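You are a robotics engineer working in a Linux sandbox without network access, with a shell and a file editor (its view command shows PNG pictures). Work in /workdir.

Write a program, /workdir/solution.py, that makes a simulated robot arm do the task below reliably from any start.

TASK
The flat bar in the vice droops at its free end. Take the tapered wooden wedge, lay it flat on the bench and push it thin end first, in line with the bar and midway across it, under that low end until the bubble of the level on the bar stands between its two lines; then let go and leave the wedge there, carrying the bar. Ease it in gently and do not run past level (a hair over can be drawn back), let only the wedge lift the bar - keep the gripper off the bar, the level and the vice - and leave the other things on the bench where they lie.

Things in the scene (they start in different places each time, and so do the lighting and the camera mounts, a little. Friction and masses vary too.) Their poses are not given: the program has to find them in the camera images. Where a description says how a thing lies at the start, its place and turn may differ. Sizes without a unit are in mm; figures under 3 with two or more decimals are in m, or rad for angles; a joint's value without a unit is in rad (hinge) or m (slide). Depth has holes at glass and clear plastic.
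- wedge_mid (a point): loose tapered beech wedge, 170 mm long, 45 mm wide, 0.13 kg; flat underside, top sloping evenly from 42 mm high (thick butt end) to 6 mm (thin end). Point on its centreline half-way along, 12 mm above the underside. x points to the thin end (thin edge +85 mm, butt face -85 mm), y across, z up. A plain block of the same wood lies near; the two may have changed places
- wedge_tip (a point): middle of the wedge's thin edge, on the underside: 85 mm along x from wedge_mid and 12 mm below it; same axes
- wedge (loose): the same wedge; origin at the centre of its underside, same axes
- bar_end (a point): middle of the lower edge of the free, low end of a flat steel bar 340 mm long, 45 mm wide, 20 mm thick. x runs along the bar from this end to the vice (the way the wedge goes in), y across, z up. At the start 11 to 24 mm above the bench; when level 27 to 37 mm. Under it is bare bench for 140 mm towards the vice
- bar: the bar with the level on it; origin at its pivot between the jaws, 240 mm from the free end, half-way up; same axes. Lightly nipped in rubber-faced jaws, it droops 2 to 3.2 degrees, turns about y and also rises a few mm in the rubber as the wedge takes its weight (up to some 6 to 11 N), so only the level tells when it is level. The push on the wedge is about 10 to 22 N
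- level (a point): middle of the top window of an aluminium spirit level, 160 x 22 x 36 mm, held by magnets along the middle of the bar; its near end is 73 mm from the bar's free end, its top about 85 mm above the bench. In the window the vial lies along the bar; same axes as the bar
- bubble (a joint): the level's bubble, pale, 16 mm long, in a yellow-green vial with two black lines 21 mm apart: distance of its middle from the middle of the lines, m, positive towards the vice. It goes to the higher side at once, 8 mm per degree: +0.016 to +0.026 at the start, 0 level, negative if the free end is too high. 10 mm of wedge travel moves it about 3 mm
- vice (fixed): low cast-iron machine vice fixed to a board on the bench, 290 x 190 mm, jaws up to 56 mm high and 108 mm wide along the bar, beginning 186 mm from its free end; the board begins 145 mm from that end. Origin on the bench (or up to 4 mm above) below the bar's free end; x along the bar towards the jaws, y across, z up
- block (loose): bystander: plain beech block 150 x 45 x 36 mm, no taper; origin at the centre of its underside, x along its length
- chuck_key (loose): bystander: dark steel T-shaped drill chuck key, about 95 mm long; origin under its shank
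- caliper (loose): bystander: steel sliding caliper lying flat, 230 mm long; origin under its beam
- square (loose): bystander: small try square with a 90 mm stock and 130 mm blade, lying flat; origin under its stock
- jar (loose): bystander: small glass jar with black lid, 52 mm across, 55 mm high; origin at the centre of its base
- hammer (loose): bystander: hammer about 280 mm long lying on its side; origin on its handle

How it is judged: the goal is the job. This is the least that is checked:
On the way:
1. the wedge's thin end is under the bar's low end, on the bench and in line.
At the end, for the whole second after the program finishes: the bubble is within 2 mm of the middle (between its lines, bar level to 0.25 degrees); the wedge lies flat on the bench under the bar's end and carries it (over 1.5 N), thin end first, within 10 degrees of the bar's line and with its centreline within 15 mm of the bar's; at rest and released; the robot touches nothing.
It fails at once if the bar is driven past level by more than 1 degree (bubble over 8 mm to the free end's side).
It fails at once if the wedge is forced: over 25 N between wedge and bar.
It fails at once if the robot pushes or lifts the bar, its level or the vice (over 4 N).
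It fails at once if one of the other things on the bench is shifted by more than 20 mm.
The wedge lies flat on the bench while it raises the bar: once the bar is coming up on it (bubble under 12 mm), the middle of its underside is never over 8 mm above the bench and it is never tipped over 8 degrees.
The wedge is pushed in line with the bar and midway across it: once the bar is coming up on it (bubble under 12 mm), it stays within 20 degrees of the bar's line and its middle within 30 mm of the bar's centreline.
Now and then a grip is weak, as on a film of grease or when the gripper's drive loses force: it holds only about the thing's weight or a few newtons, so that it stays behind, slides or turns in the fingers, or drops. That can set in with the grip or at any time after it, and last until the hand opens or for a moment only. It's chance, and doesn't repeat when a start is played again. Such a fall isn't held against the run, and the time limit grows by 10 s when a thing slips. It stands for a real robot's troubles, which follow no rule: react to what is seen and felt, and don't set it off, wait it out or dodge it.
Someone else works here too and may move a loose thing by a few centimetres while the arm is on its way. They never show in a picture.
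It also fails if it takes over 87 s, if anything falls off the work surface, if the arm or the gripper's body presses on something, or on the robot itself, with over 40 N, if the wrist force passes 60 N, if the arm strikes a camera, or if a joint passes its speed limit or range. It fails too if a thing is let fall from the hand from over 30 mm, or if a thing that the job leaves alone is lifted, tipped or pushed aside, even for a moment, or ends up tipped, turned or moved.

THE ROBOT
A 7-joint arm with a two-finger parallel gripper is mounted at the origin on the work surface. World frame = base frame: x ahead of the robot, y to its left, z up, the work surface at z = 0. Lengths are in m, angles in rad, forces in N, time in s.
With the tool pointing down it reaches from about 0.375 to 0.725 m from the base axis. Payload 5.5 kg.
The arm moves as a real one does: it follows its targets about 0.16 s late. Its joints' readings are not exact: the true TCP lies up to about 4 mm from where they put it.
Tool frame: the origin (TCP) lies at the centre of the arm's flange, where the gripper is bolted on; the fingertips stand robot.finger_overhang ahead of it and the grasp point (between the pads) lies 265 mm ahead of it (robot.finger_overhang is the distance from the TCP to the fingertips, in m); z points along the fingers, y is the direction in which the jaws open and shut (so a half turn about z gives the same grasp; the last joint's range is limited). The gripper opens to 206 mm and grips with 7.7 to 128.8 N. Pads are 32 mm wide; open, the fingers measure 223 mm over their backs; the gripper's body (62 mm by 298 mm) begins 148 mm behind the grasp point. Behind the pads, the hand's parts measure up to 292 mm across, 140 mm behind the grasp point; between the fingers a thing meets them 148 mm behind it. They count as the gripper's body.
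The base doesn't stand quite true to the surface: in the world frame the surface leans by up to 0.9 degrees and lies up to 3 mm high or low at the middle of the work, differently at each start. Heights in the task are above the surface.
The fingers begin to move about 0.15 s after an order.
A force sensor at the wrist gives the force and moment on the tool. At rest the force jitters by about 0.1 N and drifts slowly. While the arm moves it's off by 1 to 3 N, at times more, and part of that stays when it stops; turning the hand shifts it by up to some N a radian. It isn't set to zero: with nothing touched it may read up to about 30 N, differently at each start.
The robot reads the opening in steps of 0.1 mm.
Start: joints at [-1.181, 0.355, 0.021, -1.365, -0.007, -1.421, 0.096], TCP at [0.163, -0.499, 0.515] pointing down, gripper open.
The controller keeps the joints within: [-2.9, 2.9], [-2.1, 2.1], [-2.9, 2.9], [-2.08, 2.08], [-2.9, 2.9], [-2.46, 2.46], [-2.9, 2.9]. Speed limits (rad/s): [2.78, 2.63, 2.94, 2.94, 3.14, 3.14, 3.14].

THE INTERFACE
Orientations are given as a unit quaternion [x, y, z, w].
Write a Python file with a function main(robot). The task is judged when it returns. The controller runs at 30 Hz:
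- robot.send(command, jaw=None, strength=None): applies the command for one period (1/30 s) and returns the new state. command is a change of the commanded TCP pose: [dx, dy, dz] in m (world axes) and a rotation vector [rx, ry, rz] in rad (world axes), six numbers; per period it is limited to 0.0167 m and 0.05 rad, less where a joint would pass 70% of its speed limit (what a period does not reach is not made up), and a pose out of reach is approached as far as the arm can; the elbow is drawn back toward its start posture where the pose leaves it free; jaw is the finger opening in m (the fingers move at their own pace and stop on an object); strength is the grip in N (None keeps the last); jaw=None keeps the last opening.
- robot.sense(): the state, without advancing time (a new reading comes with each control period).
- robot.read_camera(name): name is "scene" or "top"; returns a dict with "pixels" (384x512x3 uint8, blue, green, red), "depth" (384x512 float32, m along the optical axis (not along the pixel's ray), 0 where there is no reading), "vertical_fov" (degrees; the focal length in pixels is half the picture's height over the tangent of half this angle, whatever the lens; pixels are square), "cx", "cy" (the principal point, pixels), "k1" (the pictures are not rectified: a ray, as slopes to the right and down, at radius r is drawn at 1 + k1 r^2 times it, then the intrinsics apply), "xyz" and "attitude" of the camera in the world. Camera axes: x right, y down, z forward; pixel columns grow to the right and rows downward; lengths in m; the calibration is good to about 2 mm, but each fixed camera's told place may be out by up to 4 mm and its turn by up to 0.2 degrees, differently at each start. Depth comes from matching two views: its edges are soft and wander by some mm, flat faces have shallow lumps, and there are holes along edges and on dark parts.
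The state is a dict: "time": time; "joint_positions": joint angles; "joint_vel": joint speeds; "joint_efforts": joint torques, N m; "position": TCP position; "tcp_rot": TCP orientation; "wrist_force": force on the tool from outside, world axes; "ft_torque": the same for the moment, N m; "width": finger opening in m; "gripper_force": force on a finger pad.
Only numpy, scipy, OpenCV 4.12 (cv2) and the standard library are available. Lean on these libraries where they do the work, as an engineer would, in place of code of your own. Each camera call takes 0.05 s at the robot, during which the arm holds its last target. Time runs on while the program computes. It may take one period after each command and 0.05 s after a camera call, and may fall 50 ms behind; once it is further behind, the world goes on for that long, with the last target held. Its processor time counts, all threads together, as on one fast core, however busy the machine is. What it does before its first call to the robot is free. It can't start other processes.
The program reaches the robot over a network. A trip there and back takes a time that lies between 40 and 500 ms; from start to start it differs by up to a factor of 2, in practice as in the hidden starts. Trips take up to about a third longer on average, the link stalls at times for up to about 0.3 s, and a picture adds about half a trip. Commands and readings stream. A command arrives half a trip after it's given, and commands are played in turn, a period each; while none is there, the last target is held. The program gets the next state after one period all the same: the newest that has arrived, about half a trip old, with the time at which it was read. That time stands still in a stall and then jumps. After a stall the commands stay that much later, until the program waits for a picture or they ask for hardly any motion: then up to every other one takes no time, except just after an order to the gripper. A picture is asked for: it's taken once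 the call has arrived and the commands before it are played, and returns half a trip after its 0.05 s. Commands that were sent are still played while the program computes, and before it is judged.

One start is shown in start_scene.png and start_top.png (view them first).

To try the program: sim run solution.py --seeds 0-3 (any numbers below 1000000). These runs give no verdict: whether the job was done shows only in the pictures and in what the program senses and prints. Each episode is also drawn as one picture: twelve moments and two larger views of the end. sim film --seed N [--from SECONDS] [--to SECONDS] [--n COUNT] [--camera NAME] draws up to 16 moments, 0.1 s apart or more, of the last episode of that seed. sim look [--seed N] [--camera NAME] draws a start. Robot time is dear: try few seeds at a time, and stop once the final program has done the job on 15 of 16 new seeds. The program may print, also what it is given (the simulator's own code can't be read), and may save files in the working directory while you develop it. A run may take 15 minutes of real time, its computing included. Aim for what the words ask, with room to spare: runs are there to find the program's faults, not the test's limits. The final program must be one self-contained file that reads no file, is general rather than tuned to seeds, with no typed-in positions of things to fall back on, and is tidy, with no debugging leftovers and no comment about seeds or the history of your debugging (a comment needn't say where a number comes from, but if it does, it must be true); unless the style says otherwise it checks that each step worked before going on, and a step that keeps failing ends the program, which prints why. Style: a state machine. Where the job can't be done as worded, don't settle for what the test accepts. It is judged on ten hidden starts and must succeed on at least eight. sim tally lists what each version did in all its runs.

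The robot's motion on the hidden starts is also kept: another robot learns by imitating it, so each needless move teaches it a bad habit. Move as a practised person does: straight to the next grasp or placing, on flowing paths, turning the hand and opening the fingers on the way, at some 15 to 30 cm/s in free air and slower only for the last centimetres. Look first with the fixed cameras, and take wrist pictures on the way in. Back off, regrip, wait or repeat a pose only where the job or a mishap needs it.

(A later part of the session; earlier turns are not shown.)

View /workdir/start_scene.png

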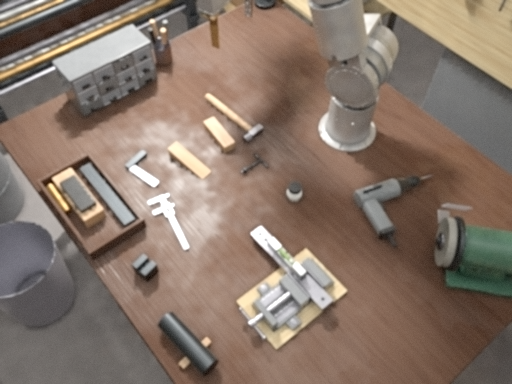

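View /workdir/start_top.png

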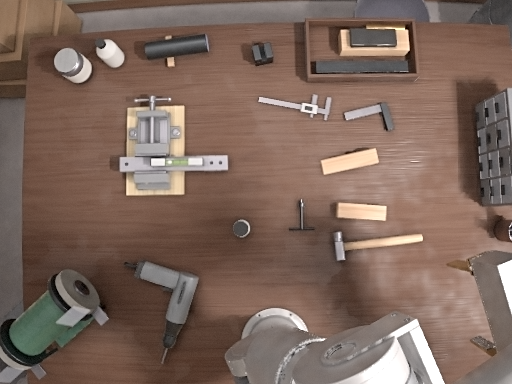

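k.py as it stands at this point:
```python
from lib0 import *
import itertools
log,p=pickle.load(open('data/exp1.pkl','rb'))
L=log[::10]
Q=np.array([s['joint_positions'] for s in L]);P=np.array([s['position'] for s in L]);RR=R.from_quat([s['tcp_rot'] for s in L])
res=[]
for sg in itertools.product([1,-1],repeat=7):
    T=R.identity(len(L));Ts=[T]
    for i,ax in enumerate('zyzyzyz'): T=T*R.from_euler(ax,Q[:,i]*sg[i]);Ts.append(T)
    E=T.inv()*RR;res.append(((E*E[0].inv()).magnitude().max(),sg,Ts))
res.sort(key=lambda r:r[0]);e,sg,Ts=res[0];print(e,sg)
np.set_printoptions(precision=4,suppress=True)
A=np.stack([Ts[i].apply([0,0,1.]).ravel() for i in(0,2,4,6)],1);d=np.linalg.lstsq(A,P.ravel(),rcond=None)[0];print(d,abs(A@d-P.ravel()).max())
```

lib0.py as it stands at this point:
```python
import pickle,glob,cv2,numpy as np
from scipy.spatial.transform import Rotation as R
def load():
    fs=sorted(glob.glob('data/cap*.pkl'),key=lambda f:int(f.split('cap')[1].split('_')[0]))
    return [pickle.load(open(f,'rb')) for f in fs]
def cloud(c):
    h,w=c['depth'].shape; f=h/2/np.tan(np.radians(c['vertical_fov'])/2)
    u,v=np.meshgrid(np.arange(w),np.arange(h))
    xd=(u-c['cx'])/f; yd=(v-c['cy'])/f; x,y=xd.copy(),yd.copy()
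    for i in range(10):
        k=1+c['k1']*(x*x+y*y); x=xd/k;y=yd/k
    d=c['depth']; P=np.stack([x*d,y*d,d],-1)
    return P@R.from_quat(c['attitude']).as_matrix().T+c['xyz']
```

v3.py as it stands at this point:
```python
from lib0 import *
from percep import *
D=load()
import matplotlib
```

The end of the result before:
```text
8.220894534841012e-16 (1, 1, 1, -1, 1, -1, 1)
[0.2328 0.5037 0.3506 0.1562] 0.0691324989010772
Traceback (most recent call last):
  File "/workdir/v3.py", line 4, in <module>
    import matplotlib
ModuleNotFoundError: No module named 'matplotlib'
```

```bash
cd /workdir; cat >> k.py <<'E'
A=np.stack([Ts[i].apply(v).ravel() for i in range(8) for v in np.eye(3)],1);d=np.linalg.lstsq(A,P.ravel(),rcond=1e-8)[0];print(d.reshape(-1,3),abs(A@d-P.ravel()).max())
E
python3 k.py
```

```text
8.220894534841012e-16 (1, 1, 1, -1, 1, -1, 1)
[0.2328 0.5037 0.3506 0.1562] 0.0691324989010772
[[ 0.     -0.      0.1665]
 [ 0.      0.0499  0.1665]
 [-0.      0.0499  0.2291]
 [-0.     -0.0413  0.2291]
 [ 0.     -0.0413  0.1827]
 [ 0.     -0.0319  0.1827]
 [ 0.     -0.0319  0.0962]
 [ 0.      0.      0.0962]] 2.220446049250313e-15
```

```bash
cd /workdir; cat > v3.py <<'E'
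from lib0 import *
from scipy import ndimage
D=load()
rows=[]
for d in D:
    c=d['top'][0];P=cloud(c);ok=c['depth']>0
    m=ok&(P[...,0]>.3)&(P[...,0]<.8)&(abs(P[...,1])<.4)&(abs(P[...,2])<.03)
    Q=P[m];A=np.c_[Q[:,0],Q[:,1],np.ones(len(Q))];k=np.ones(len(Q),bool)
    for t in(.01,.006,.005,.005,.005): cc=np.linalg.lstsq(A[k],Q[k,2],rcond=None)[0];k=abs(A@cc-Q[:,2])<t
    H=np.where(ok,P[...,2]-(P[...,0]*cc[0]+P[...,1]*cc[1]+cc[2]),0).astype(np.float32)
    H=cv2.medianBlur(H,3)
    px=cv2.GaussianBlur(c['pixels'],(0,0),.7).astype(np.float32)
    red=(px[...,2]-px[...,1])/(px.sum(-1)/3+10)
    yel=(px[...,1]-px[...,0])/(px.sum(-1)/3+10)
    s=np.s_[80:260,140:400]
    cm=lambda a,lo,hi:cv2.applyColorMap(np.clip((a-lo)/(hi-lo)*255,0,255).astype(np.uint8),cv2.COLORMAP_TURBO)
    rows.append(np.hstack([c['pixels'][s],cm(H,-.005,.02)[s],cm(red,-.1,.4)[s],cm(yel,-.1,.4)[s]]))
cv2.imwrite('m.png',cv2.resize(np.vstack(rows),None,fx=1.6,fy=1.6))
E
python3 v3.py
```

View /workdir/m.png

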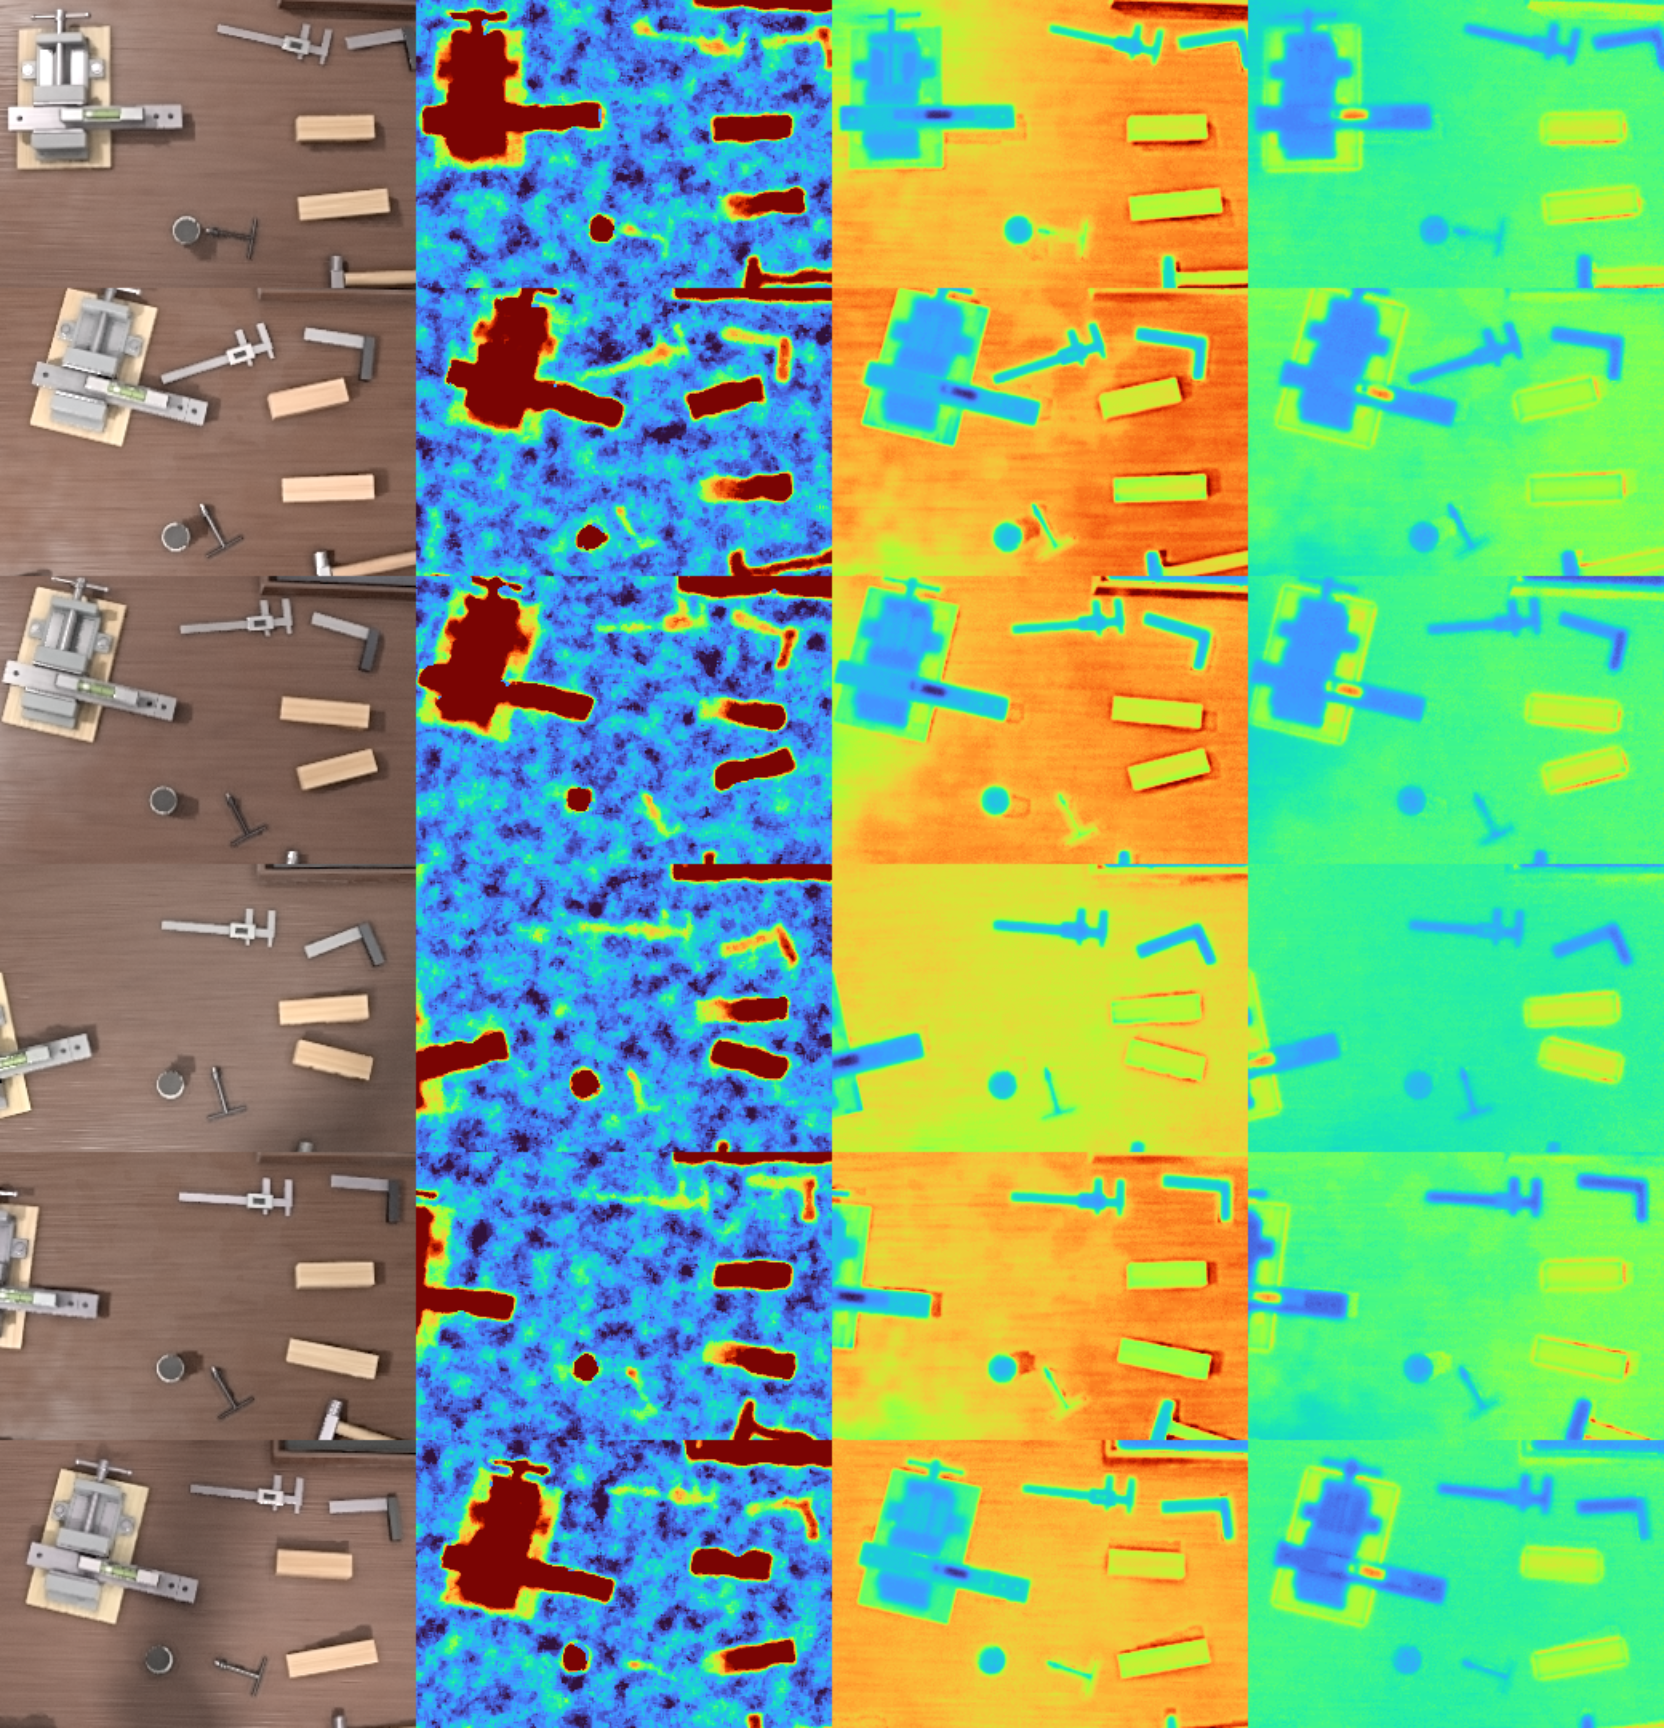

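```bash
cd /workdir; rm -f percep.py; cat > solution.py <<'E'
"""Level a drooping bar by pushing a wedge under its free end.

The wedge is gripped by the sides of its butt with the hand leaning back, which keeps the
fingers off the bar and the wrist out of the top camera's view of the level. It is set down in
front of the bar and pushed in by ever shorter strokes, the bubble being read after each.

Places are in the bench frame: the world frame, tipped so that the bench top is z = 0.
A flat pose is (x, y, yaw); a hand pose is (x, y, z, yaw, lean) of the point between the fingertips.
"""
import cv2
import numpy as np
from scipy import ndimage, optimize
from scipy.spatial.transform import Rotation

RATE = 30

WEDGE_LENGTH, WEDGE_WIDTH, WEDGE_THIN, WEDGE_THICK = 0.170, 0.045, 0.006, 0.042
WEDGE_SLOPE = (WEDGE_THICK - WEDGE_THIN) / WEDGE_LENGTH
BAR_LENGTH, BAR_WIDTH, BAR_THICK, BAR_DROOP = 0.340, 0.045, 0.020, 0.045
VIAL_FROM_END, VIAL_HEIGHT, VIAL_LENGTH, BUBBLE_LENGTH = 0.153, 0.085, 0.068, 0.016
FINGER_WIDTH, FINGER_THICK = 0.032, 0.011
WRIST_BEHIND_FLANGE, WRIST_REACH = 0.192, 0.765

GRIP_FORCE = 60.0
GRIP_OVERLAP = 0.020      # the fingers' front corner stands this far ahead of the butt face
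GRIP_HEIGHT = 0.010       # their lowest corner stands this far above the bench
HOVER = 0.055             # height above the grip from which the wedge is looked at
FINGER_GAP = 0.003        # least distance from that front corner to the plane of the bar's end
PRESS = 3.0               # N with which the hand keeps the wedge on the bench

# A depth is how far the wedge's thin edge is in under the bar's end.
START_DEPTH = -0.018
BLIND_DEPTH = 0.080       # the bar cannot be level yet at this depth
FULL_DEPTH = 0.146
BUBBLE_GAIN = 0.37        # bubble travel per wedge travel, on the high side so strokes fall short
BUBBLE_GOOD, BUBBLE_KEEP = 0.0006, 0.0012

FREE_SPEED, NEAR_SPEED, EASE_SPEED, TURN_SPEED = 0.27, 0.10, 0.025, 0.9
TRIES = 5


class Failure(Exception):
    """The job cannot go on."""


# ---------------------------------------------------------------- geometry

def wrap(angle):
    return (angle + np.pi) % (2 * np.pi) - np.pi


def place(pose, x, y=0.0, z=0.0):
    """Points given in the frame of a flat pose, in the bench frame."""
    c, s = np.cos(pose[2]), np.sin(pose[2])
    x, y, z = np.broadcast_arrays(x, y, z)
    return np.stack([pose[0] + c * x - s * y, pose[1] + s * x + c * y, z], axis=-1)


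def local(pose, points):
    """The x and y of bench-frame points in the frame of a flat pose."""
    c, s = np.cos(pose[2]), np.sin(pose[2])
    dx, dy = points[..., 0] - pose[0], points[..., 1] - pose[1]
    return c * dx + s * dy, c * dy - s * dx


def shifted(pose, x, y=0.0, yaw=0.0):
    return np.append(place(pose, x, y)[:2], pose[2] + yaw)


def box_distance(x, y, x_min, x_max, half_width):
    return np.hypot(np.maximum(0, np.maximum(x_min - x, x - x_max)), np.maximum(0, abs(y) - half_width))


def wedge_top(x):
    return WEDGE_THIN + WEDGE_SLOPE * (WEDGE_LENGTH / 2 - x)


# ---------------------------------------------------------------- seeing

class Bench:
    """The bench plane, fitted to a depth picture."""

    def __init__(self, shot):
        points = View(shot).cloud()[::3, ::3].reshape(-1, 3)
        reach = np.hypot(points[:, 0], points[:, 1])
        points = points[(reach > 0.3) & (reach < 0.8) & (abs(points[:, 2]) < 0.025)]
        if len(points) < 500:
            raise Failure("the bench is not in the top picture")
        middle = points.mean(axis=0)
        terms = np.c_[points[:, :2] - middle[:2], np.ones(len(points))]
        fit = optimize.least_squares(lambda c: terms @ c - points[:, 2], np.zeros(3), jac=lambda c: terms,
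                                     loss="cauchy", f_scale=0.003).x
        self.rotation = Rotation.from_rotvec([fit[1], -fit[0], 0])
        self.seen_origin = np.array([0, 0, fit[2] - fit[:2] @ middle[:2]])
        # Most of the height the camera reports is its own error; the arm goes by a small part of it.
        self.arm_origin = self.seen_origin - [0, 0, 0.75 * fit[2]]


class View:
    """One picture with its camera model, in the bench frame (the world frame if no bench is given)."""

    def __init__(self, shot, bench=None):
        self.blue, self.green, self.red = cv2.split(shot["pixels"].astype(np.float32))
        self.depth = shot["depth"]
        self.focal = self.depth.shape[0] / 2 / np.tan(np.radians(shot["vertical_fov"]) / 2)
        self.centre, self.k1 = np.array([shot["cx"], shot["cy"]]), shot["k1"]
        self.origin, rotation = np.asarray(shot["xyz"]), Rotation.from_quat(shot["attitude"])
        if bench is not None:
            self.origin = bench.rotation.inv().apply(self.origin - bench.seen_origin)
            rotation = bench.rotation.inv() * rotation
        self.rotation = rotation.as_matrix()
        self._cloud = None

    def rays(self, pixels):
        matrix = np.array([[self.focal, 0, self.centre[0]], [0, self.focal, self.centre[1]], [0, 0, 1]])
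        slopes = cv2.undistortPoints(pixels.reshape(-1, 1, 2).astype(np.float32), matrix,
                                     np.array([self.k1, 0, 0, 0])).reshape(pixels.shape)
        return slopes @ self.rotation[:, :2].T + self.rotation[:, 2]

    def at_height(self, pixels, height):
        rays = self.rays(pixels)
        return self.origin + rays * ((height - self.origin[2]) / rays[..., 2])[..., None]

    def cloud(self):
        """The point seen at each pixel; a hole takes the depth of the nearest reading."""
        if self._cloud is None:
            nearest = ndimage.distance_transform_edt(self.depth == 0, return_distances=False, return_indices=True)
            depth = cv2.medianBlur(self.depth[tuple(nearest)], 3)
            pixels = np.dstack(np.indices(depth.shape)[::-1])
            self._cloud = (self.origin + self.rays(pixels) * depth[..., None]).astype(np.float32)
        return self._cloud

    def project(self, points):
        inner = (points - self.origin) @ self.rotation
        slopes = inner[..., :2] / inner[..., 2:]
        slopes = slopes * (1 + self.k1 * (slopes ** 2).sum(axis=-1, keepdims=True))
        return slopes * self.focal + self.centre, inner[..., 2]

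    def sample(self, image, points, order=1):
        pixels = self.project(points)[0]
        return ndimage.map_coordinates(image, [pixels[..., 1], pixels[..., 0]], order=order, mode="nearest")

    def height_at(self, points):
        return self.sample(self.cloud()[..., 2], points)

    def hidden(self, points):
        """Whether something well above the points, such as the arm, is in front of them."""
        reading = self.sample(self.depth, points, order=0)
        return (reading > 0) & (reading < self.project(points)[1] - 0.05)

    def woodness(self):
        return self.green + 2 * (self.green - self.blue)

    def warmth(self):
        """High on wood, in light or shadow, and near zero on metal."""
        return (self.red - self.blue) / ((self.red + self.green + self.blue) / 3 + 10)


def fit_outline(view, image, pose, outline, contrast):
    """Move a flat pose until an outline lies on the edges where the image falls off outwards.

    Each row of the outline is x, y, z and the outward normal's x, y. Gives None if it is not there.
    """
    x, y, z, nx, ny = outline.T
    terms = np.c_[nx, ny, x * ny - y * nx]
    for span in (0.016, 0.009, 0.006):
        steps = np.arange(-span, span, 0.0005)
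        probes = place(pose, x[:, None] + nx[:, None] * steps, y[:, None] + ny[:, None] * steps, z[:, None])
        fall = -ndimage.gaussian_filter1d(view.sample(image, probes), 3, axis=1, order=1, mode="nearest") * 12
        offsets = steps[fall.argmax(axis=1)]
        found = (fall.max(axis=1) > contrast) & ~view.hidden(probes).any(axis=1)
        if (found & (nx != 0)).sum() < 3 or (found & (ny != 0)).sum() < 6:
            return None
        change = optimize.least_squares(lambda c: terms[found] @ c - offsets[found], np.zeros(3),
                                        jac=lambda c: terms[found], loss="soft_l1", f_scale=0.0015).x
        pose = shifted(pose, *change)
    return pose if np.median(abs(terms[found] @ change - offsets[found])) < 0.003 else None


def outline_of(sides, ends, width, height):
    """Both long edges at the x in sides, and an end edge at each (x, outward sign) in ends."""
    rows = [(x, sign * width / 2, height(x), 0, sign) for x in sides for sign in (-1, 1)]
    rows += [(x, y, height(x), sign, 0) for x, sign in ends for y in np.linspace(-0.3, 0.3, 7) * width]
    return np.array(rows)


def fit_wedge(view, pose, x_min=-WEDGE_LENGTH / 2, x_max=WEDGE_LENGTH / 2):
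    """Refine the wedge's pose from the part of its top between x_min and x_max."""
    ends = [(x, np.sign(x)) for x in (x_min, x_max) if abs(x) >= WEDGE_LENGTH / 2]
    outline = outline_of(np.linspace(x_min + 0.006, x_max - 0.006, 20), ends, WEDGE_WIDTH, wedge_top)
    return fit_outline(view, view.woodness(), pose, outline, 25)


def wedge_misfit(view, pose):
    """How far the heights along a supposed wedge are from those of one lying flat."""
    x = np.linspace(-0.07, 0.07, 15)[:, None]
    points = place(pose, x, np.array([-0.008, 0, 0.008]), wedge_top(x))
    error = (view.height_at(points) - points[..., 2])[~view.hidden(points)]
    return np.sqrt(np.mean(error ** 2)) if error.size > 20 else np.inf


def find_wedge(view):
    """Pose of the wedge lying free on the bench: the strip of pale wood that has the right taper."""
    cloud, woodness = view.cloud(), view.woodness()
    around = cv2.medianBlur(np.clip(woodness / 2, 0, 255).astype(np.uint8), 61) * 2.0
    wood = (woodness > around + 55) & (view.red - view.blue > 30) & (abs(cloud[..., 2] - 0.02) < 0.035)
    labels, _ = ndimage.label(cv2.morphologyEx(wood.astype(np.uint8), cv2.MORPH_OPEN, np.ones((5, 5))))
    best, best_misfit = None, 0.006
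    for label, window in enumerate(ndimage.find_objects(labels), 1):
        points = cloud[window][labels[window] == label]
        middle, size, angle = cv2.minAreaRect(np.ascontiguousarray(points[:, :2]))
        if not (0.09 < max(size) < 0.20 and 0.034 < min(size) < 0.062):
            continue
        strip = np.array([*middle, np.radians(angle + (90 if size[1] > size[0] else 0))])
        if np.polyfit(local(strip, points)[0], points[:, 2], 1)[0] > 0:
            strip[2] += np.pi
        spare = (max(size) - WEDGE_LENGTH) / 2
        for slide in (spare, -spare):       # either end may be hidden
            pose = fit_wedge(view, shifted(strip, slide))
            misfit = np.inf if pose is None else wedge_misfit(view, pose)
            if misfit < best_misfit:
                best, best_misfit = pose, misfit
    return best


def find_wedge_under_bar(view, bar):
    """Pose of the wedge from the part that sticks out from under the bar's end."""
    back = np.arange(0.008, WEDGE_LENGTH + 0.03, 0.001)[:, None]
    wood = np.median(view.sample(view.woodness(), place(bar, -back, np.linspace(-0.012, 0.012, 5), 0.035)), axis=1)
    beyond = np.flatnonzero(wood < wood[:8].mean() - 55)
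    if not beyond.size:
        return None
    out = back[beyond[0], 0]
    pose = shifted(bar, WEDGE_LENGTH / 2 - out)
    return fit_wedge(view, pose, x_max=min(out, WEDGE_LENGTH) - WEDGE_LENGTH / 2 - 0.002)


def find_vial(view, near=None):
    """Middle of the yellow-green patch at the level's height, or None."""
    lime = np.minimum(view.green - view.red, (view.green - view.blue) / 2) * (view.red > view.blue)
    labels, _ = ndimage.label(cv2.dilate((lime > 8).astype(np.uint8), np.ones((7, 7))))
    best, most = None, 12
    for label, window in enumerate(ndimage.find_objects(labels), 1):
        rows, columns = np.nonzero((labels[window] == label) & (lime[window] > 8))
        if not most < len(rows) < 400:
            continue
        points = view.at_height(np.c_[columns + window[1].start, rows + window[0].start], VIAL_HEIGHT)
        middle = points.mean(axis=0)
        if near is None:
            fits = abs(np.median(view.height_at(points)) - VIAL_HEIGHT) < 0.025
        else:
            fits = np.linalg.norm(middle - near) < 0.04
        if fits:
            best, most = middle, len(rows)
    return best


def find_bar(view):
    """Flat pose of the bar's free end and the height of its underside there, or None."""
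    vial = find_vial(view)
    if vial is None:
        return None

    def likeness(pose):
        x = np.linspace(0.02, 0.12, 21)
        top = view.height_at(place(pose, x, 0, 0.05))
        flanks = view.height_at(place(pose, x[:, None], np.array([-0.04, 0.04]), 0.02))
        ridge = view.height_at(place(pose, np.linspace(0.09, 0.22, 21), 0, VIAL_HEIGHT))
        return np.minimum(top, 0.035).mean() - np.minimum(flanks, 0.035).mean() + ridge.mean()

    def half_way_up(x):
        return 0.028 + BAR_DROOP * x

    guesses = [shifted([vial[0], vial[1], yaw], -VIAL_FROM_END) for yaw in np.radians(np.arange(0, 360, 3))]
    sides = np.r_[np.linspace(0.008, 0.13, 20), np.linspace(BAR_LENGTH - 0.035, BAR_LENGTH - 0.008, 8)]
    outline = outline_of(sides, [(0, -1), (BAR_LENGTH, 1)], BAR_WIDTH, half_way_up)
    pose = fit_outline(view, -view.warmth(), max(guesses, key=likeness), outline, 0.05)
    if pose is None:
        return None
    x = np.linspace(0.012, 0.055, 12)[:, None]
    top = view.height_at(place(pose, x, np.array([-0.008, 0, 0.008]), 0.04)) - BAR_DROOP * x
    return pose, np.median(top) - BAR_THICK


def find_things(view):
    """Points on whatever lies on the bench: raised, or much greyer than the wood around it."""
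    cloud = view.cloud()
    warmth = cv2.GaussianBlur(view.warmth(), (0, 0), 0.7)
    around = cv2.medianBlur(np.clip(warmth * 255, 0, 255).astype(np.uint8), 31) / 255
    labels, count = ndimage.label(warmth < 0.62 * around)
    index = np.arange(count + 1)
    solid = ((np.bincount(labels.ravel()) > 15) & (index > 0)
             & (ndimage.mean(cloud[..., 2], labels, index) > 0.002))
    return solid[labels] | (cloud[..., 2] > 0.014)


def read_bubble(view, bar):
    """The bubble's distance from the middle of the vial, positive towards the vice, or None."""
    expected = place(bar, VIAL_FROM_END, 0, VIAL_HEIGHT)
    vial = find_vial(view, expected)
    if vial is None:
        return None
    step = 0.0005
    x, y = np.arange(-120, 121) * step, np.linspace(-0.003, 0.003, 5)
    points = place(shifted(bar, VIAL_FROM_END, local(bar, vial)[1]), x[:, None], y, VIAL_HEIGHT)
    if view.hidden(points[30:-30]).any():
        return None
    lime = view.sample(view.green - view.blue, points).mean(axis=1)
    pale = view.sample(view.blue, points).mean(axis=1)

    inside = np.flatnonzero(lime > (np.percentile(lime, 80) + np.percentile(lime, 15)) / 2)
    first, last = x[inside[0]], x[inside[-1]]
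    if abs(last - first - VIAL_LENGTH) > 0.008:
        middle = first + VIAL_LENGTH / 2    # the bubble whitens the far end while it lies there
    else:
        middle = (first + last) / 2

    span = abs(x - middle) < VIAL_LENGTH / 2 - 0.003
    x, pale = x[span] - middle, pale[span]

    def hump(c):
        return c[1] + c[2] * np.exp(-((x - c[0]) / (0.42 * BUBBLE_LENGTH)) ** 2)

    peak = x[ndimage.uniform_filter1d(pale, 20, mode="nearest").argmax()]
    fit = optimize.least_squares(lambda c: hump(c) - pale, [peak, np.median(pale), np.ptp(pale)],
                                 x_scale=[0.001, 10, 10], loss="soft_l1", f_scale=8)
    return fit.x[0] if fit.x[2] > max(20, 3 * fit.fun.std()) else None


# ---------------------------------------------------------------- planning

def clearance(things, wedge):
    """Distance from each point of the things to the held wedge or the fingers on it."""
    x, y = local(wedge, things)
    butt = -WEDGE_LENGTH / 2
    behind = FINGER_WIDTH - GRIP_OVERLAP + 0.35 * np.maximum(things[:, 2] - GRIP_HEIGHT, 0)
    return np.minimum(box_distance(x, y, butt, -butt, WEDGE_WIDTH / 2),
                      box_distance(x, y, butt - behind, butt + GRIP_OVERLAP, WEDGE_WIDTH / 2 + FINGER_THICK))


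class Lane:
    """The wedge's way in: straight along the bar, its centreline through the middle of the bar's end.

    If something lies in that way, the thin end is led in at a slant and the wedge is swung into line
    before it takes the bar's weight.
    """

    LEAD_SLANT, LOADED_SLANT, SWING = np.radians(25), np.radians(5), np.radians(3)

    def __init__(self, bar, touch_depth, things):
        self.bar = bar
        self.depths = np.arange(START_DEPTH, FULL_DEPTH, 0.005)
        x, y = local(bar, things)
        on_bar = (x > -0.010) & (abs(y) < BAR_WIDTH / 2 + 0.012)
        self.things = things[(x > -0.26) & (x < 0.12) & (abs(y) < 0.16) & ~on_bar]
        limits = np.where(self.depths < touch_depth, self.LEAD_SLANT, self.LOADED_SLANT)
        for margin in (0.012, 0.008, 0.004):
            plans = [self._plan(side, margin, limits) for side in (1, -1)]
            plans = [plan for plan in plans if plan is not None]
            if plans:
                self.slants = min(plans, key=lambda plan: abs(plan).sum())
                return
        raise Failure("something lies in front of the bar, so the wedge cannot be pushed in line without moving it")

    def _pose(self, depth, slant):
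        return shifted(shifted(self.bar, 0, 0, slant), depth - WEDGE_LENGTH / 2)

    def _plan(self, side, margin, limits):
        def clear(i, slant):
            return np.all(clearance(self.things, self._pose(self.depths[i], side * slant)) > margin)

        slants = np.zeros(len(self.depths))
        for i in reversed(range(len(slants))):
            options = np.arange(slants[i:].max(), limits[i] + 1e-6, np.radians(1))
            slants[i] = next((slant for slant in options if clear(i, slant)), np.nan)
            if np.isnan(slants[i]):
                return None
        for i in range(1, len(slants)):
            slants[i] = max(slants[i], slants[i - 1] - self.SWING)
        return side * slants if np.all(slants <= limits + 1e-6) else None

    def pose(self, depth):
        return self._pose(depth, np.interp(depth, self.depths, self.slants))


def plan_carry(things, start, goal):
    """The via pose and the lift of the lowest, then straightest, way from one wedge pose to another."""
    way = goal - start
    things = things[np.linalg.norm(things[:, :2] - (start + way / 2)[:2], axis=1) < np.hypot(*way[:2]) / 2 + 0.2]
    aside = np.array([-way[1], way[0], 0]) / max(np.hypot(*way[:2]), 0.1)
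    # Things right beside either end are passed as closely as they lie there.
    margins = np.minimum(0.018, np.minimum(clearance(things, start), clearance(things, goal)) - 0.003)
    options = []
    for bulge in (0, 0.025, -0.025, 0.05, -0.05):
        via = start + way / 2 + bulge * aside
        poses = np.r_[np.linspace(start, via, 10), np.linspace(via, goal, 10)]
        under = np.any([clearance(things, pose) < margins for pose in poses], axis=0)
        lift = 0.020 + (things[under, 2].max() + 0.012 if under.any() else 0)
        options.append((lift + 0.3 * abs(bulge), lift, via))
    _, lift, via = min(options, key=lambda option: option[0])
    return via, lift


# ---------------------------------------------------------------- moving

class Arm:
    """Streams smooth hand paths and keeps track of the commanded pose."""

    def __init__(self, robot, bench):
        self.robot, self.bench = robot, bench
        self.state = robot.sense()
        self.jaw = None
        self.forces = [self.state["wrist_force"]]
        self.tare()
        self.adopt()

    def flange(self, pose):
        rotation = self.bench.rotation * Rotation.from_euler("ZY", [pose[3], np.pi - pose[4]])
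        tips = self.bench.arm_origin + self.bench.rotation.apply(pose[:3])
        return tips - rotation.apply([0, 0, self.robot.finger_overhang]), rotation

    def measured(self):
        rotation = Rotation.from_quat(self.state["tcp_rot"])
        tips = self.state["position"] + rotation.apply([0, 0, self.robot.finger_overhang])
        forward = (self.bench.rotation.inv() * rotation).apply([-1, 0, 0])
        return np.r_[self.bench.rotation.inv().apply(tips - self.bench.arm_origin),
                     self.reachable_yaw(np.arctan2(forward[1], forward[0]), tips), np.arcsin(forward[2])]

    @staticmethod
    def reachable_yaw(yaw, at):
        """The turn of this yaw that lies within the last joint's range."""
        middle = np.arctan2(at[1], at[0]) + np.pi
        return middle + wrap(yaw - middle)

    def adopt(self):
        """Take the pose at which the resting arm stands as the commanded one."""
        self.pose = self.measured()
        self.sent = self.state["position"], Rotation.from_quat(self.state["tcp_rot"])

    def tare(self):
        self.zero = np.mean(self.forces, axis=0)

    @property
    def force(self):
        return np.mean(self.forces, axis=0) - self.zero

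    @property
    def width(self):
        return self.state["width"]

    def step(self, pose):
        position, rotation = self.flange(pose)
        command = np.r_[position - self.sent[0], (rotation * self.sent[1].inv()).as_rotvec()]
        self.state = self.robot.send(command, jaw=self.jaw, strength=GRIP_FORCE)
        self.pose, self.sent = np.array(pose), (position, rotation)
        self.forces = self.forces[-2:] + [self.state["wrist_force"]]

    def hold(self, seconds, until=lambda: False):
        for _ in range(round(seconds * RATE)):
            self.step(self.pose)
            if until():
                return True
        return False

    def path(self, legs, blend=0.45):
        """One pose a period through (pose, speed) legs, with the corners and both ends rounded."""
        poses, times = [self.pose], [0.0]
        for pose, speed in legs:
            change = pose - poses[-1]
            times.append(times[-1] + max(np.linalg.norm(change[:3]) / speed,
                                         abs(change[3]) / TURN_SPEED, 2 * abs(change[4]) / TURN_SPEED, 1e-3))
            poses.append(pose)
        half = round(blend * RATE / 2)
        ticks = np.arange(-half, np.ceil(times[-1] * RATE) + half + 1) / RATE
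        track = np.column_stack([np.interp(ticks, times, column) for column in np.transpose(poses)])
        window = np.hanning(2 * half + 3)[1:-1]
        return ndimage.convolve1d(track, window / window.sum(), axis=0, mode="nearest")[1:]

    def move(self, legs, until=lambda: False, blend=0.45):
        """Follow the legs; True if the condition cut the move short."""
        for pose in self.path(legs, blend):
            self.step(pose)
            if until():
                return True
        return False

    def look(self, camera="top"):
        view = View(self.robot.read_camera(camera), self.bench)
        self.state = self.robot.sense()
        self.forces = [self.state["wrist_force"]]
        return view


def raised(pose, height):
    return pose + [0, 0, height, 0, 0]


# ---------------------------------------------------------------- the job

class Job:
    """The state machine: each state is a method that returns the next one, or None at the end."""

    def __init__(self, robot):
        self.robot = robot
        self.setbacks = {}
        self.things = np.empty((0, 3))
        self.under_bar = False
        self.bubble = None

    def run(self):
        state = self.survey
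        while state is not None:
            print(f"{self.robot.sense()['time']:5.1f} s  {state.__name__}")
            state = state()

    def setback(self, why, state):
        self.setbacks[why] = self.setbacks.get(why, 0) + 1
        if self.setbacks[why] >= TRIES:
            raise Failure(f"{why}, {TRIES} times")
        print(f"         {why}")
        return state

    # -- helpers

    def map_things(self, view, hand=None):
        """Renew the points on everything but the wedge, keeping the old ones where the arm is in the way."""
        cloud = view.cloud()
        covered = cloud[..., 2] > 0.11
        if hand is not None:
            covered |= np.linalg.norm(cloud[..., :2] - hand[:2], axis=-1) < 0.07
        covered = cv2.dilate(covered.astype(np.uint8), np.ones((11, 11)))
        new = cloud[find_things(view) & (covered == 0)]
        things = np.r_[new, self.things[view.sample(covered, self.things, order=0) > 0]]
        off_wedge = box_distance(*local(self.wedge, things), -WEDGE_LENGTH / 2, WEDGE_LENGTH / 2, WEDGE_WIDTH / 2)
        self.things = things[(off_wedge > 0.012) & (np.hypot(things[:, 0], things[:, 1]) < 0.95)]

    def plan_grip(self):
        """Choose the hand's lean and opening, and its pose on the wedge."""
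        butt = place(self.wedge, -WEDGE_LENGTH / 2)
        arm_length = self.robot.finger_overhang + WRIST_BEHIND_FLANGE
        self.lean = next((lean for lean in np.arange(0.34, 0.1, -0.02) if np.linalg.norm(
            place(self.wedge, -WEDGE_LENGTH / 2 - arm_length * np.sin(lean))) < WRIST_REACH), 0.1)
        self.grip = np.array([-WEDGE_LENGTH / 2 + GRIP_OVERLAP - FINGER_WIDTH / 2 * np.cos(self.lean), 0, 0])
        self.height = GRIP_HEIGHT + FINGER_WIDTH / 2 * np.sin(self.lean)
        self.wedge[2] = Arm.reachable_yaw(self.wedge[2], butt)
        x, y = local(self.wedge, self.things)
        beside = abs(x - self.grip[0]) < FINGER_WIDTH
        room = np.min(abs(y[beside]), initial=1.0) - WEDGE_WIDTH / 2 - FINGER_THICK
        self.opening = WEDGE_WIDTH + np.clip(room, 0.016, 0.032)

    def hand_on(self, wedge):
        """The hand pose that goes with a pose of the wedge on the bench."""
        x, y, yaw = shifted(wedge, *self.grip)
        return np.array([x, y, self.height, yaw, self.lean])

    def depth_of(self, wedge):
        return local(self.bar, place(wedge, WEDGE_LENGTH / 2))[0]

    def holding(self):
        return abs(self.arm.width - WEDGE_WIDTH) < 0.004

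    def open_hand(self):
        self.arm.jaw = WEDGE_WIDTH + 0.014
        if not self.arm.hold(2.0, lambda: self.arm.width > WEDGE_WIDTH + 0.009):
            raise Failure("the fingers do not open")

    def read_level(self):
        for camera in ("top", "scene", "top"):
            bubble = read_bubble(self.arm.look(camera), self.bar)
            if bubble is not None:
                print(f"         bubble {bubble * 1000:+.1f} mm ({camera} camera)")
                return bubble
        raise Failure("the bubble cannot be made out in either camera")

    def back_out(self):
        """The hand pose up and back from here that leaves the wedge in the top camera's view."""
        pose = self.arm.pose
        return np.r_[place(pose[[0, 1, 3]], -0.03, 0, max(pose[2], self.height + HOVER + 0.015)), pose[3:]]

    # -- states

    def survey(self):
        shot = self.robot.read_camera("top")
        bench = Bench(shot)
        view = View(shot, bench)
        found, self.wedge = find_bar(view), find_wedge(view)
        if found is None or self.wedge is None:
            return self.setback(f"the {'bar' if found is None else 'wedge'} is not seen", self.survey)
        self.bar, end_height = found
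        self.bar[2] = Arm.reachable_yaw(self.bar[2], self.bar)
        self.touch_depth = (np.clip(end_height, 0.011, 0.024) - WEDGE_THIN) / WEDGE_SLOPE
        self.bubble = read_bubble(view, self.bar)
        self.map_things(view)
        self.arm = Arm(self.robot, bench)
        return self.approach

    def approach(self):
        self.plan_grip()
        self.arm.jaw = self.opening
        self.arm.move([(raised(self.hand_on(self.wedge), HOVER), FREE_SPEED)], blend=0.6)
        return self.inspect

    def inspect(self):
        """Look again from just above the wedge, which may have been moved meanwhile."""
        view = self.arm.look()
        wedge = find_wedge(view)
        self.under_bar = wedge is None and self.under_bar
        if self.under_bar:
            wedge = find_wedge_under_bar(view, self.bar)
        if wedge is None:
            return self.setback("the wedge is not seen lying flat", self.stand_aside)
        print("         moved", np.round(np.array(local(self.wedge, wedge))*1000,1), np.degrees(wrap(wedge[2]-self.wedge[2])).round(1), wedge.round(3))
        self.wedge = wedge
        self.under_bar = self.depth_of(wedge) > 0 and abs(local(self.bar, wedge)[1]) < BAR_WIDTH
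        self.map_things(view, self.arm.pose)
        self.lane = Lane(self.bar, self.touch_depth, self.things)
        return self.grasp

    def stand_aside(self):
        self.arm.move([(raised(self.back_out(), 0.03), FREE_SPEED)])
        return self.inspect

    def grasp(self):
        arm = self.arm
        self.plan_grip()
        grip = self.hand_on(self.wedge)
        arm.jaw = self.opening
        arm.tare()
        legs = [(raised(grip, HOVER - 0.01), 0.18), (raised(grip, 0.015), NEAR_SPEED), (grip, 0.06)]
        if arm.move(legs, lambda: arm.force[2] > 8):
            arm.move([(raised(arm.pose, HOVER), NEAR_SPEED)], blend=0.15)
            return self.setback("the fingers met something on the way down", self.inspect)
        arm.jaw = 0.0
        arm.hold(1.5, lambda: arm.state["gripper_force"] > GRIP_FORCE / 2 or arm.width < WEDGE_WIDTH - 0.004)
        if not self.holding():
            return self.setback("the fingers missed the wedge", self.let_go)
        if self.under_bar:
            self.depth = self.depth_of(self.wedge)
            return self.gauge
        return self.carry

    def carry(self):
        arm = self.arm
        goal = self.lane.pose(START_DEPTH)
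        via, lift = plan_carry(self.things, self.wedge, goal)
        print("         carry", lift, self.lean, self.opening, np.degrees(self.lane.slants[::4]).round(), self.touch_depth)
        rise = 0.15 if lift > 0.04 else NEAR_SPEED
        legs = [(raised(self.hand_on(pose), height), speed) for pose, height, speed in (
            (self.wedge, lift, rise), (via, lift, 0.2), (goal, lift, 0.2), (goal, 0.004, rise))]
        if arm.move(legs, lambda: not self.holding()):
            return self.setback("the wedge slipped out of the fingers", self.let_go)
        self.wedge = goal
        return self.set_down

    def set_down(self):
        arm = self.arm
        arm.hold(0.3)
        arm.tare()
        arm.move([(raised(self.hand_on(self.wedge), -0.005), 0.008)], lambda: arm.force[2] > PRESS, blend=0.15)
        view = arm.look()
        print("         down", (arm.pose[2]-self.height)*1000, (arm.measured()[2]-self.height)*1000, arm.force.round(1))
        wedge = fit_wedge(view, self.wedge, x_min=-0.04)
        if wedge is None or not self.holding() or arm.force[2] < 1 or wedge_misfit(view, wedge) > 0.006:
            return self.setback("the wedge is not flat on the bench in the fingers", self.let_go)
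        self.grip = np.array([*local(wedge, arm.pose), wrap(arm.pose[3] - wedge[2])])
        print("         grip", self.grip.round(4), wedge_misfit(view, wedge))
        self.height = arm.pose[2]
        self.depth = self.depth_of(wedge)
        self.target = BLIND_DEPTH
        return self.push

    def push(self):
        """One stroke along the lane to the target depth, the hand pressing lightly on the bench."""
        arm = self.arm
        depths = np.linspace(self.depth, self.target, 2 + int(abs(self.target - self.depth) / 0.005))[1:]
        speeds = np.where(depths < self.touch_depth - 0.015, 0.08, EASE_SPEED)
        self.height = arm.pose[2]
        for pose in arm.path([(self.hand_on(self.lane.pose(d)), v) for d, v in zip(depths, speeds)], blend=0.35):
            pose[2] = arm.pose[2] + np.clip(0.0003 * (arm.force[2] - PRESS), -0.004, 0.004) / RATE
            arm.step(pose)
            if np.linalg.norm(arm.force) > 35:
                raise Failure("the wedge is jammed")
        self.depth = self.target
        arm.hold(0.15)
        return self.gauge

    def gauge(self):
        self.bubble = self.read_level()
        print("         depth", self.depth, self.arm.force.round(1), (self.arm.measured()-self.arm.pose).round(4), self.arm.pose[2].round(4))
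        if abs(self.bubble) < BUBBLE_GOOD:
            return self.release
        self.target = self.depth + self.bubble / BUBBLE_GAIN
        if self.target > 0.147: return self.release
        return self.push

    def let_go(self):
        """After a mishap: open, get clear and look for the wedge again."""
        self.open_hand()
        self.arm.move([(self.back_out(), 0.15)])
        return self.inspect

    def release(self):
        self.open_hand()
        self.bubble = self.read_level()
        return self.withdraw

    def withdraw(self):
        self.arm.move([(raised(self.back_out(), 0.03), 0.18)])
        self.read_level()
        return None


def main(robot):
    try:
        Job(robot).run()
    except Failure as failure:
        print("stopped:", failure)
E
cat > wrap.txt <<'E'

_main = main
def main(robot):
    import pickle, os
    class Rec:
        finger_overhang = robot.finger_overhang
        log=[]; pics=[]
        def sense(s): return robot.sense()
        def send(s,c,jaw=None,strength=None):
            r=robot.send(c,jaw=jaw,strength=strength); s.log.append((np.array(c),jaw,r)); return r
        def read_camera(s,n):
            r=robot.read_camera(n); s.pics.append((n,robot.sense(),r)); return r
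    r=Rec()
    try:
        _main(r)
        r.read_camera('scene')
    finally:
        key='%d'%(abs(r.pics[0][2]['xyz']).sum()*1e6%1e5)
        print('key',key)
        pickle.dump((r.log,r.pics),open('data/run_%s.pkl'%key,'wb'))
E
cat > t1.py <<'E'
from lib0 import load
import time,cv2,numpy as np
from solution import *
ims=[]
for d in load():
  for k in range(2):
    t=time.process_time();sh=d['top'][k];b=Bench(sh);v=View(sh,b);t1=time.process_time();bar,h=find_bar(v);t2=time.process_time();w=find_wedge(v);t3=time.process_time();th=find_things(v);t4=time.process_time()
    print(bar.round(4),round(h,4),w.round(4),round(wedge_misfit(v,w),4),read_bubble(v,bar),read_bubble(View(d['scene'][k],b),bar),np.diff([t,t1,t2,t3,t4]).round(2))
  im=sh['pixels'].copy();im[th]=im[th]*.6+np.array([100,0,0]);im=cv2.resize(im,None,fx=3,fy=3,interpolation=cv2.INTER_CUBIC)
  for P in (place(w,np.array([-1,1,1,-1])*.085,np.array([-1,-1,1,1])*.0225,np.array([.042,.006,.006,.042])),place(bar,np.array([0,1,1,0])*.34,np.array([-1,-1,1,1])*.0225,np.array([.028,.043,.043,.028]))):
    cv2.polylines(im,[((v.project(P)[0]*3+1)*16).astype(np.int32)],True,(0,0,255),1,cv2.LINE_AA,4)
  ims.append(im[240:780,240:1200])
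cv2.imwrite('m.png',np.vstack([np.hstack(ims[i:i+2]) for i in(0,2,4)]))
E
OMP_NUM_THREADS=1 python3 t1.py
```

View /workdir/m.png

```text
[0.5944 0.0705 1.608 ] 0.0178 [ 0.4286 -0.2528  1.6847] 0.0017 0.024741846144132836 0.02367254162860883 [0.06 0.08 0.04 0.01]
[0.5944 0.0705 1.6081] 0.0154 [ 0.4286 -0.2528  1.6849] 0.0015 0.024785419807382535 0.02361195862324129 [0.06 0.08 0.03 0.01]
[ 0.5957 -0.0064  1.3257] 0.0146 [ 0.4499 -0.2448  1.5906] 0.0019 0.020746889435625342 0.01844813253113539 [0.06 0.08 0.04 0.01]
[ 0.5958 -0.0063  1.3258] 0.0154 [ 0.4499 -0.2448  1.5902] 0.0024 0.02042181543287742 0.018280510683926124 [0.05 0.08 0.03 0.01]
[0.5851 0.0576 1.3653] 0.019 [ 0.5871 -0.2475  1.4588] 0.0026 0.021027864121941856 0.018735501303263034 [0.06 0.07 0.03 0.01]
[0.5851 0.0578 1.3653] 0.0192 [ 0.5871 -0.2474  1.4581] 0.0034 0.02095714406180501 0.01871493093290743 [0.04 0.07 0.03 0.01]
[0.4912 0.2367 1.7948] 0.0147 [ 0.5536 -0.2335  1.5922] 0.0029 0.024647864054363786 0.021805661735142024 [0.05 0.07 0.03 0.01]
[0.4912 0.2367 1.7944] 0.0149 [ 0.5536 -0.2335  1.5934] 0.0026 0.024578629648959443 0.0219862631079007 [0.04 0.06 0.03 0.01]
[0.5326 0.2082 1.4629] 0.0177 [ 0.4237 -0.253   1.3392] 0.0015 0.024345779183909826 0.021548548520933776 [0.06 0.07 0.03 0.01]
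[0.5325 0.2081 1.4626] 0.0171 [ 0.4237 -0.253   1.3392] 0.0016 0.024383698924157256 0.021554432037357723 [0.05 0.06 0.03 0.01]
[0.5504 0.032  1.354 ] 0.018 [ 0.4215 -0.2382  1.7525] 0.0029 0.020612736463865446 0.018523998623652085 [0.05 0.07 0.04 0.01]
[0.5505 0.032  1.3542] 0.0182 [ 0.4215 -0.2382  1.7523] 0.002 0.020755603200867924 0.01854140079333224 [0.05 0.07 0.03 0.01]
```

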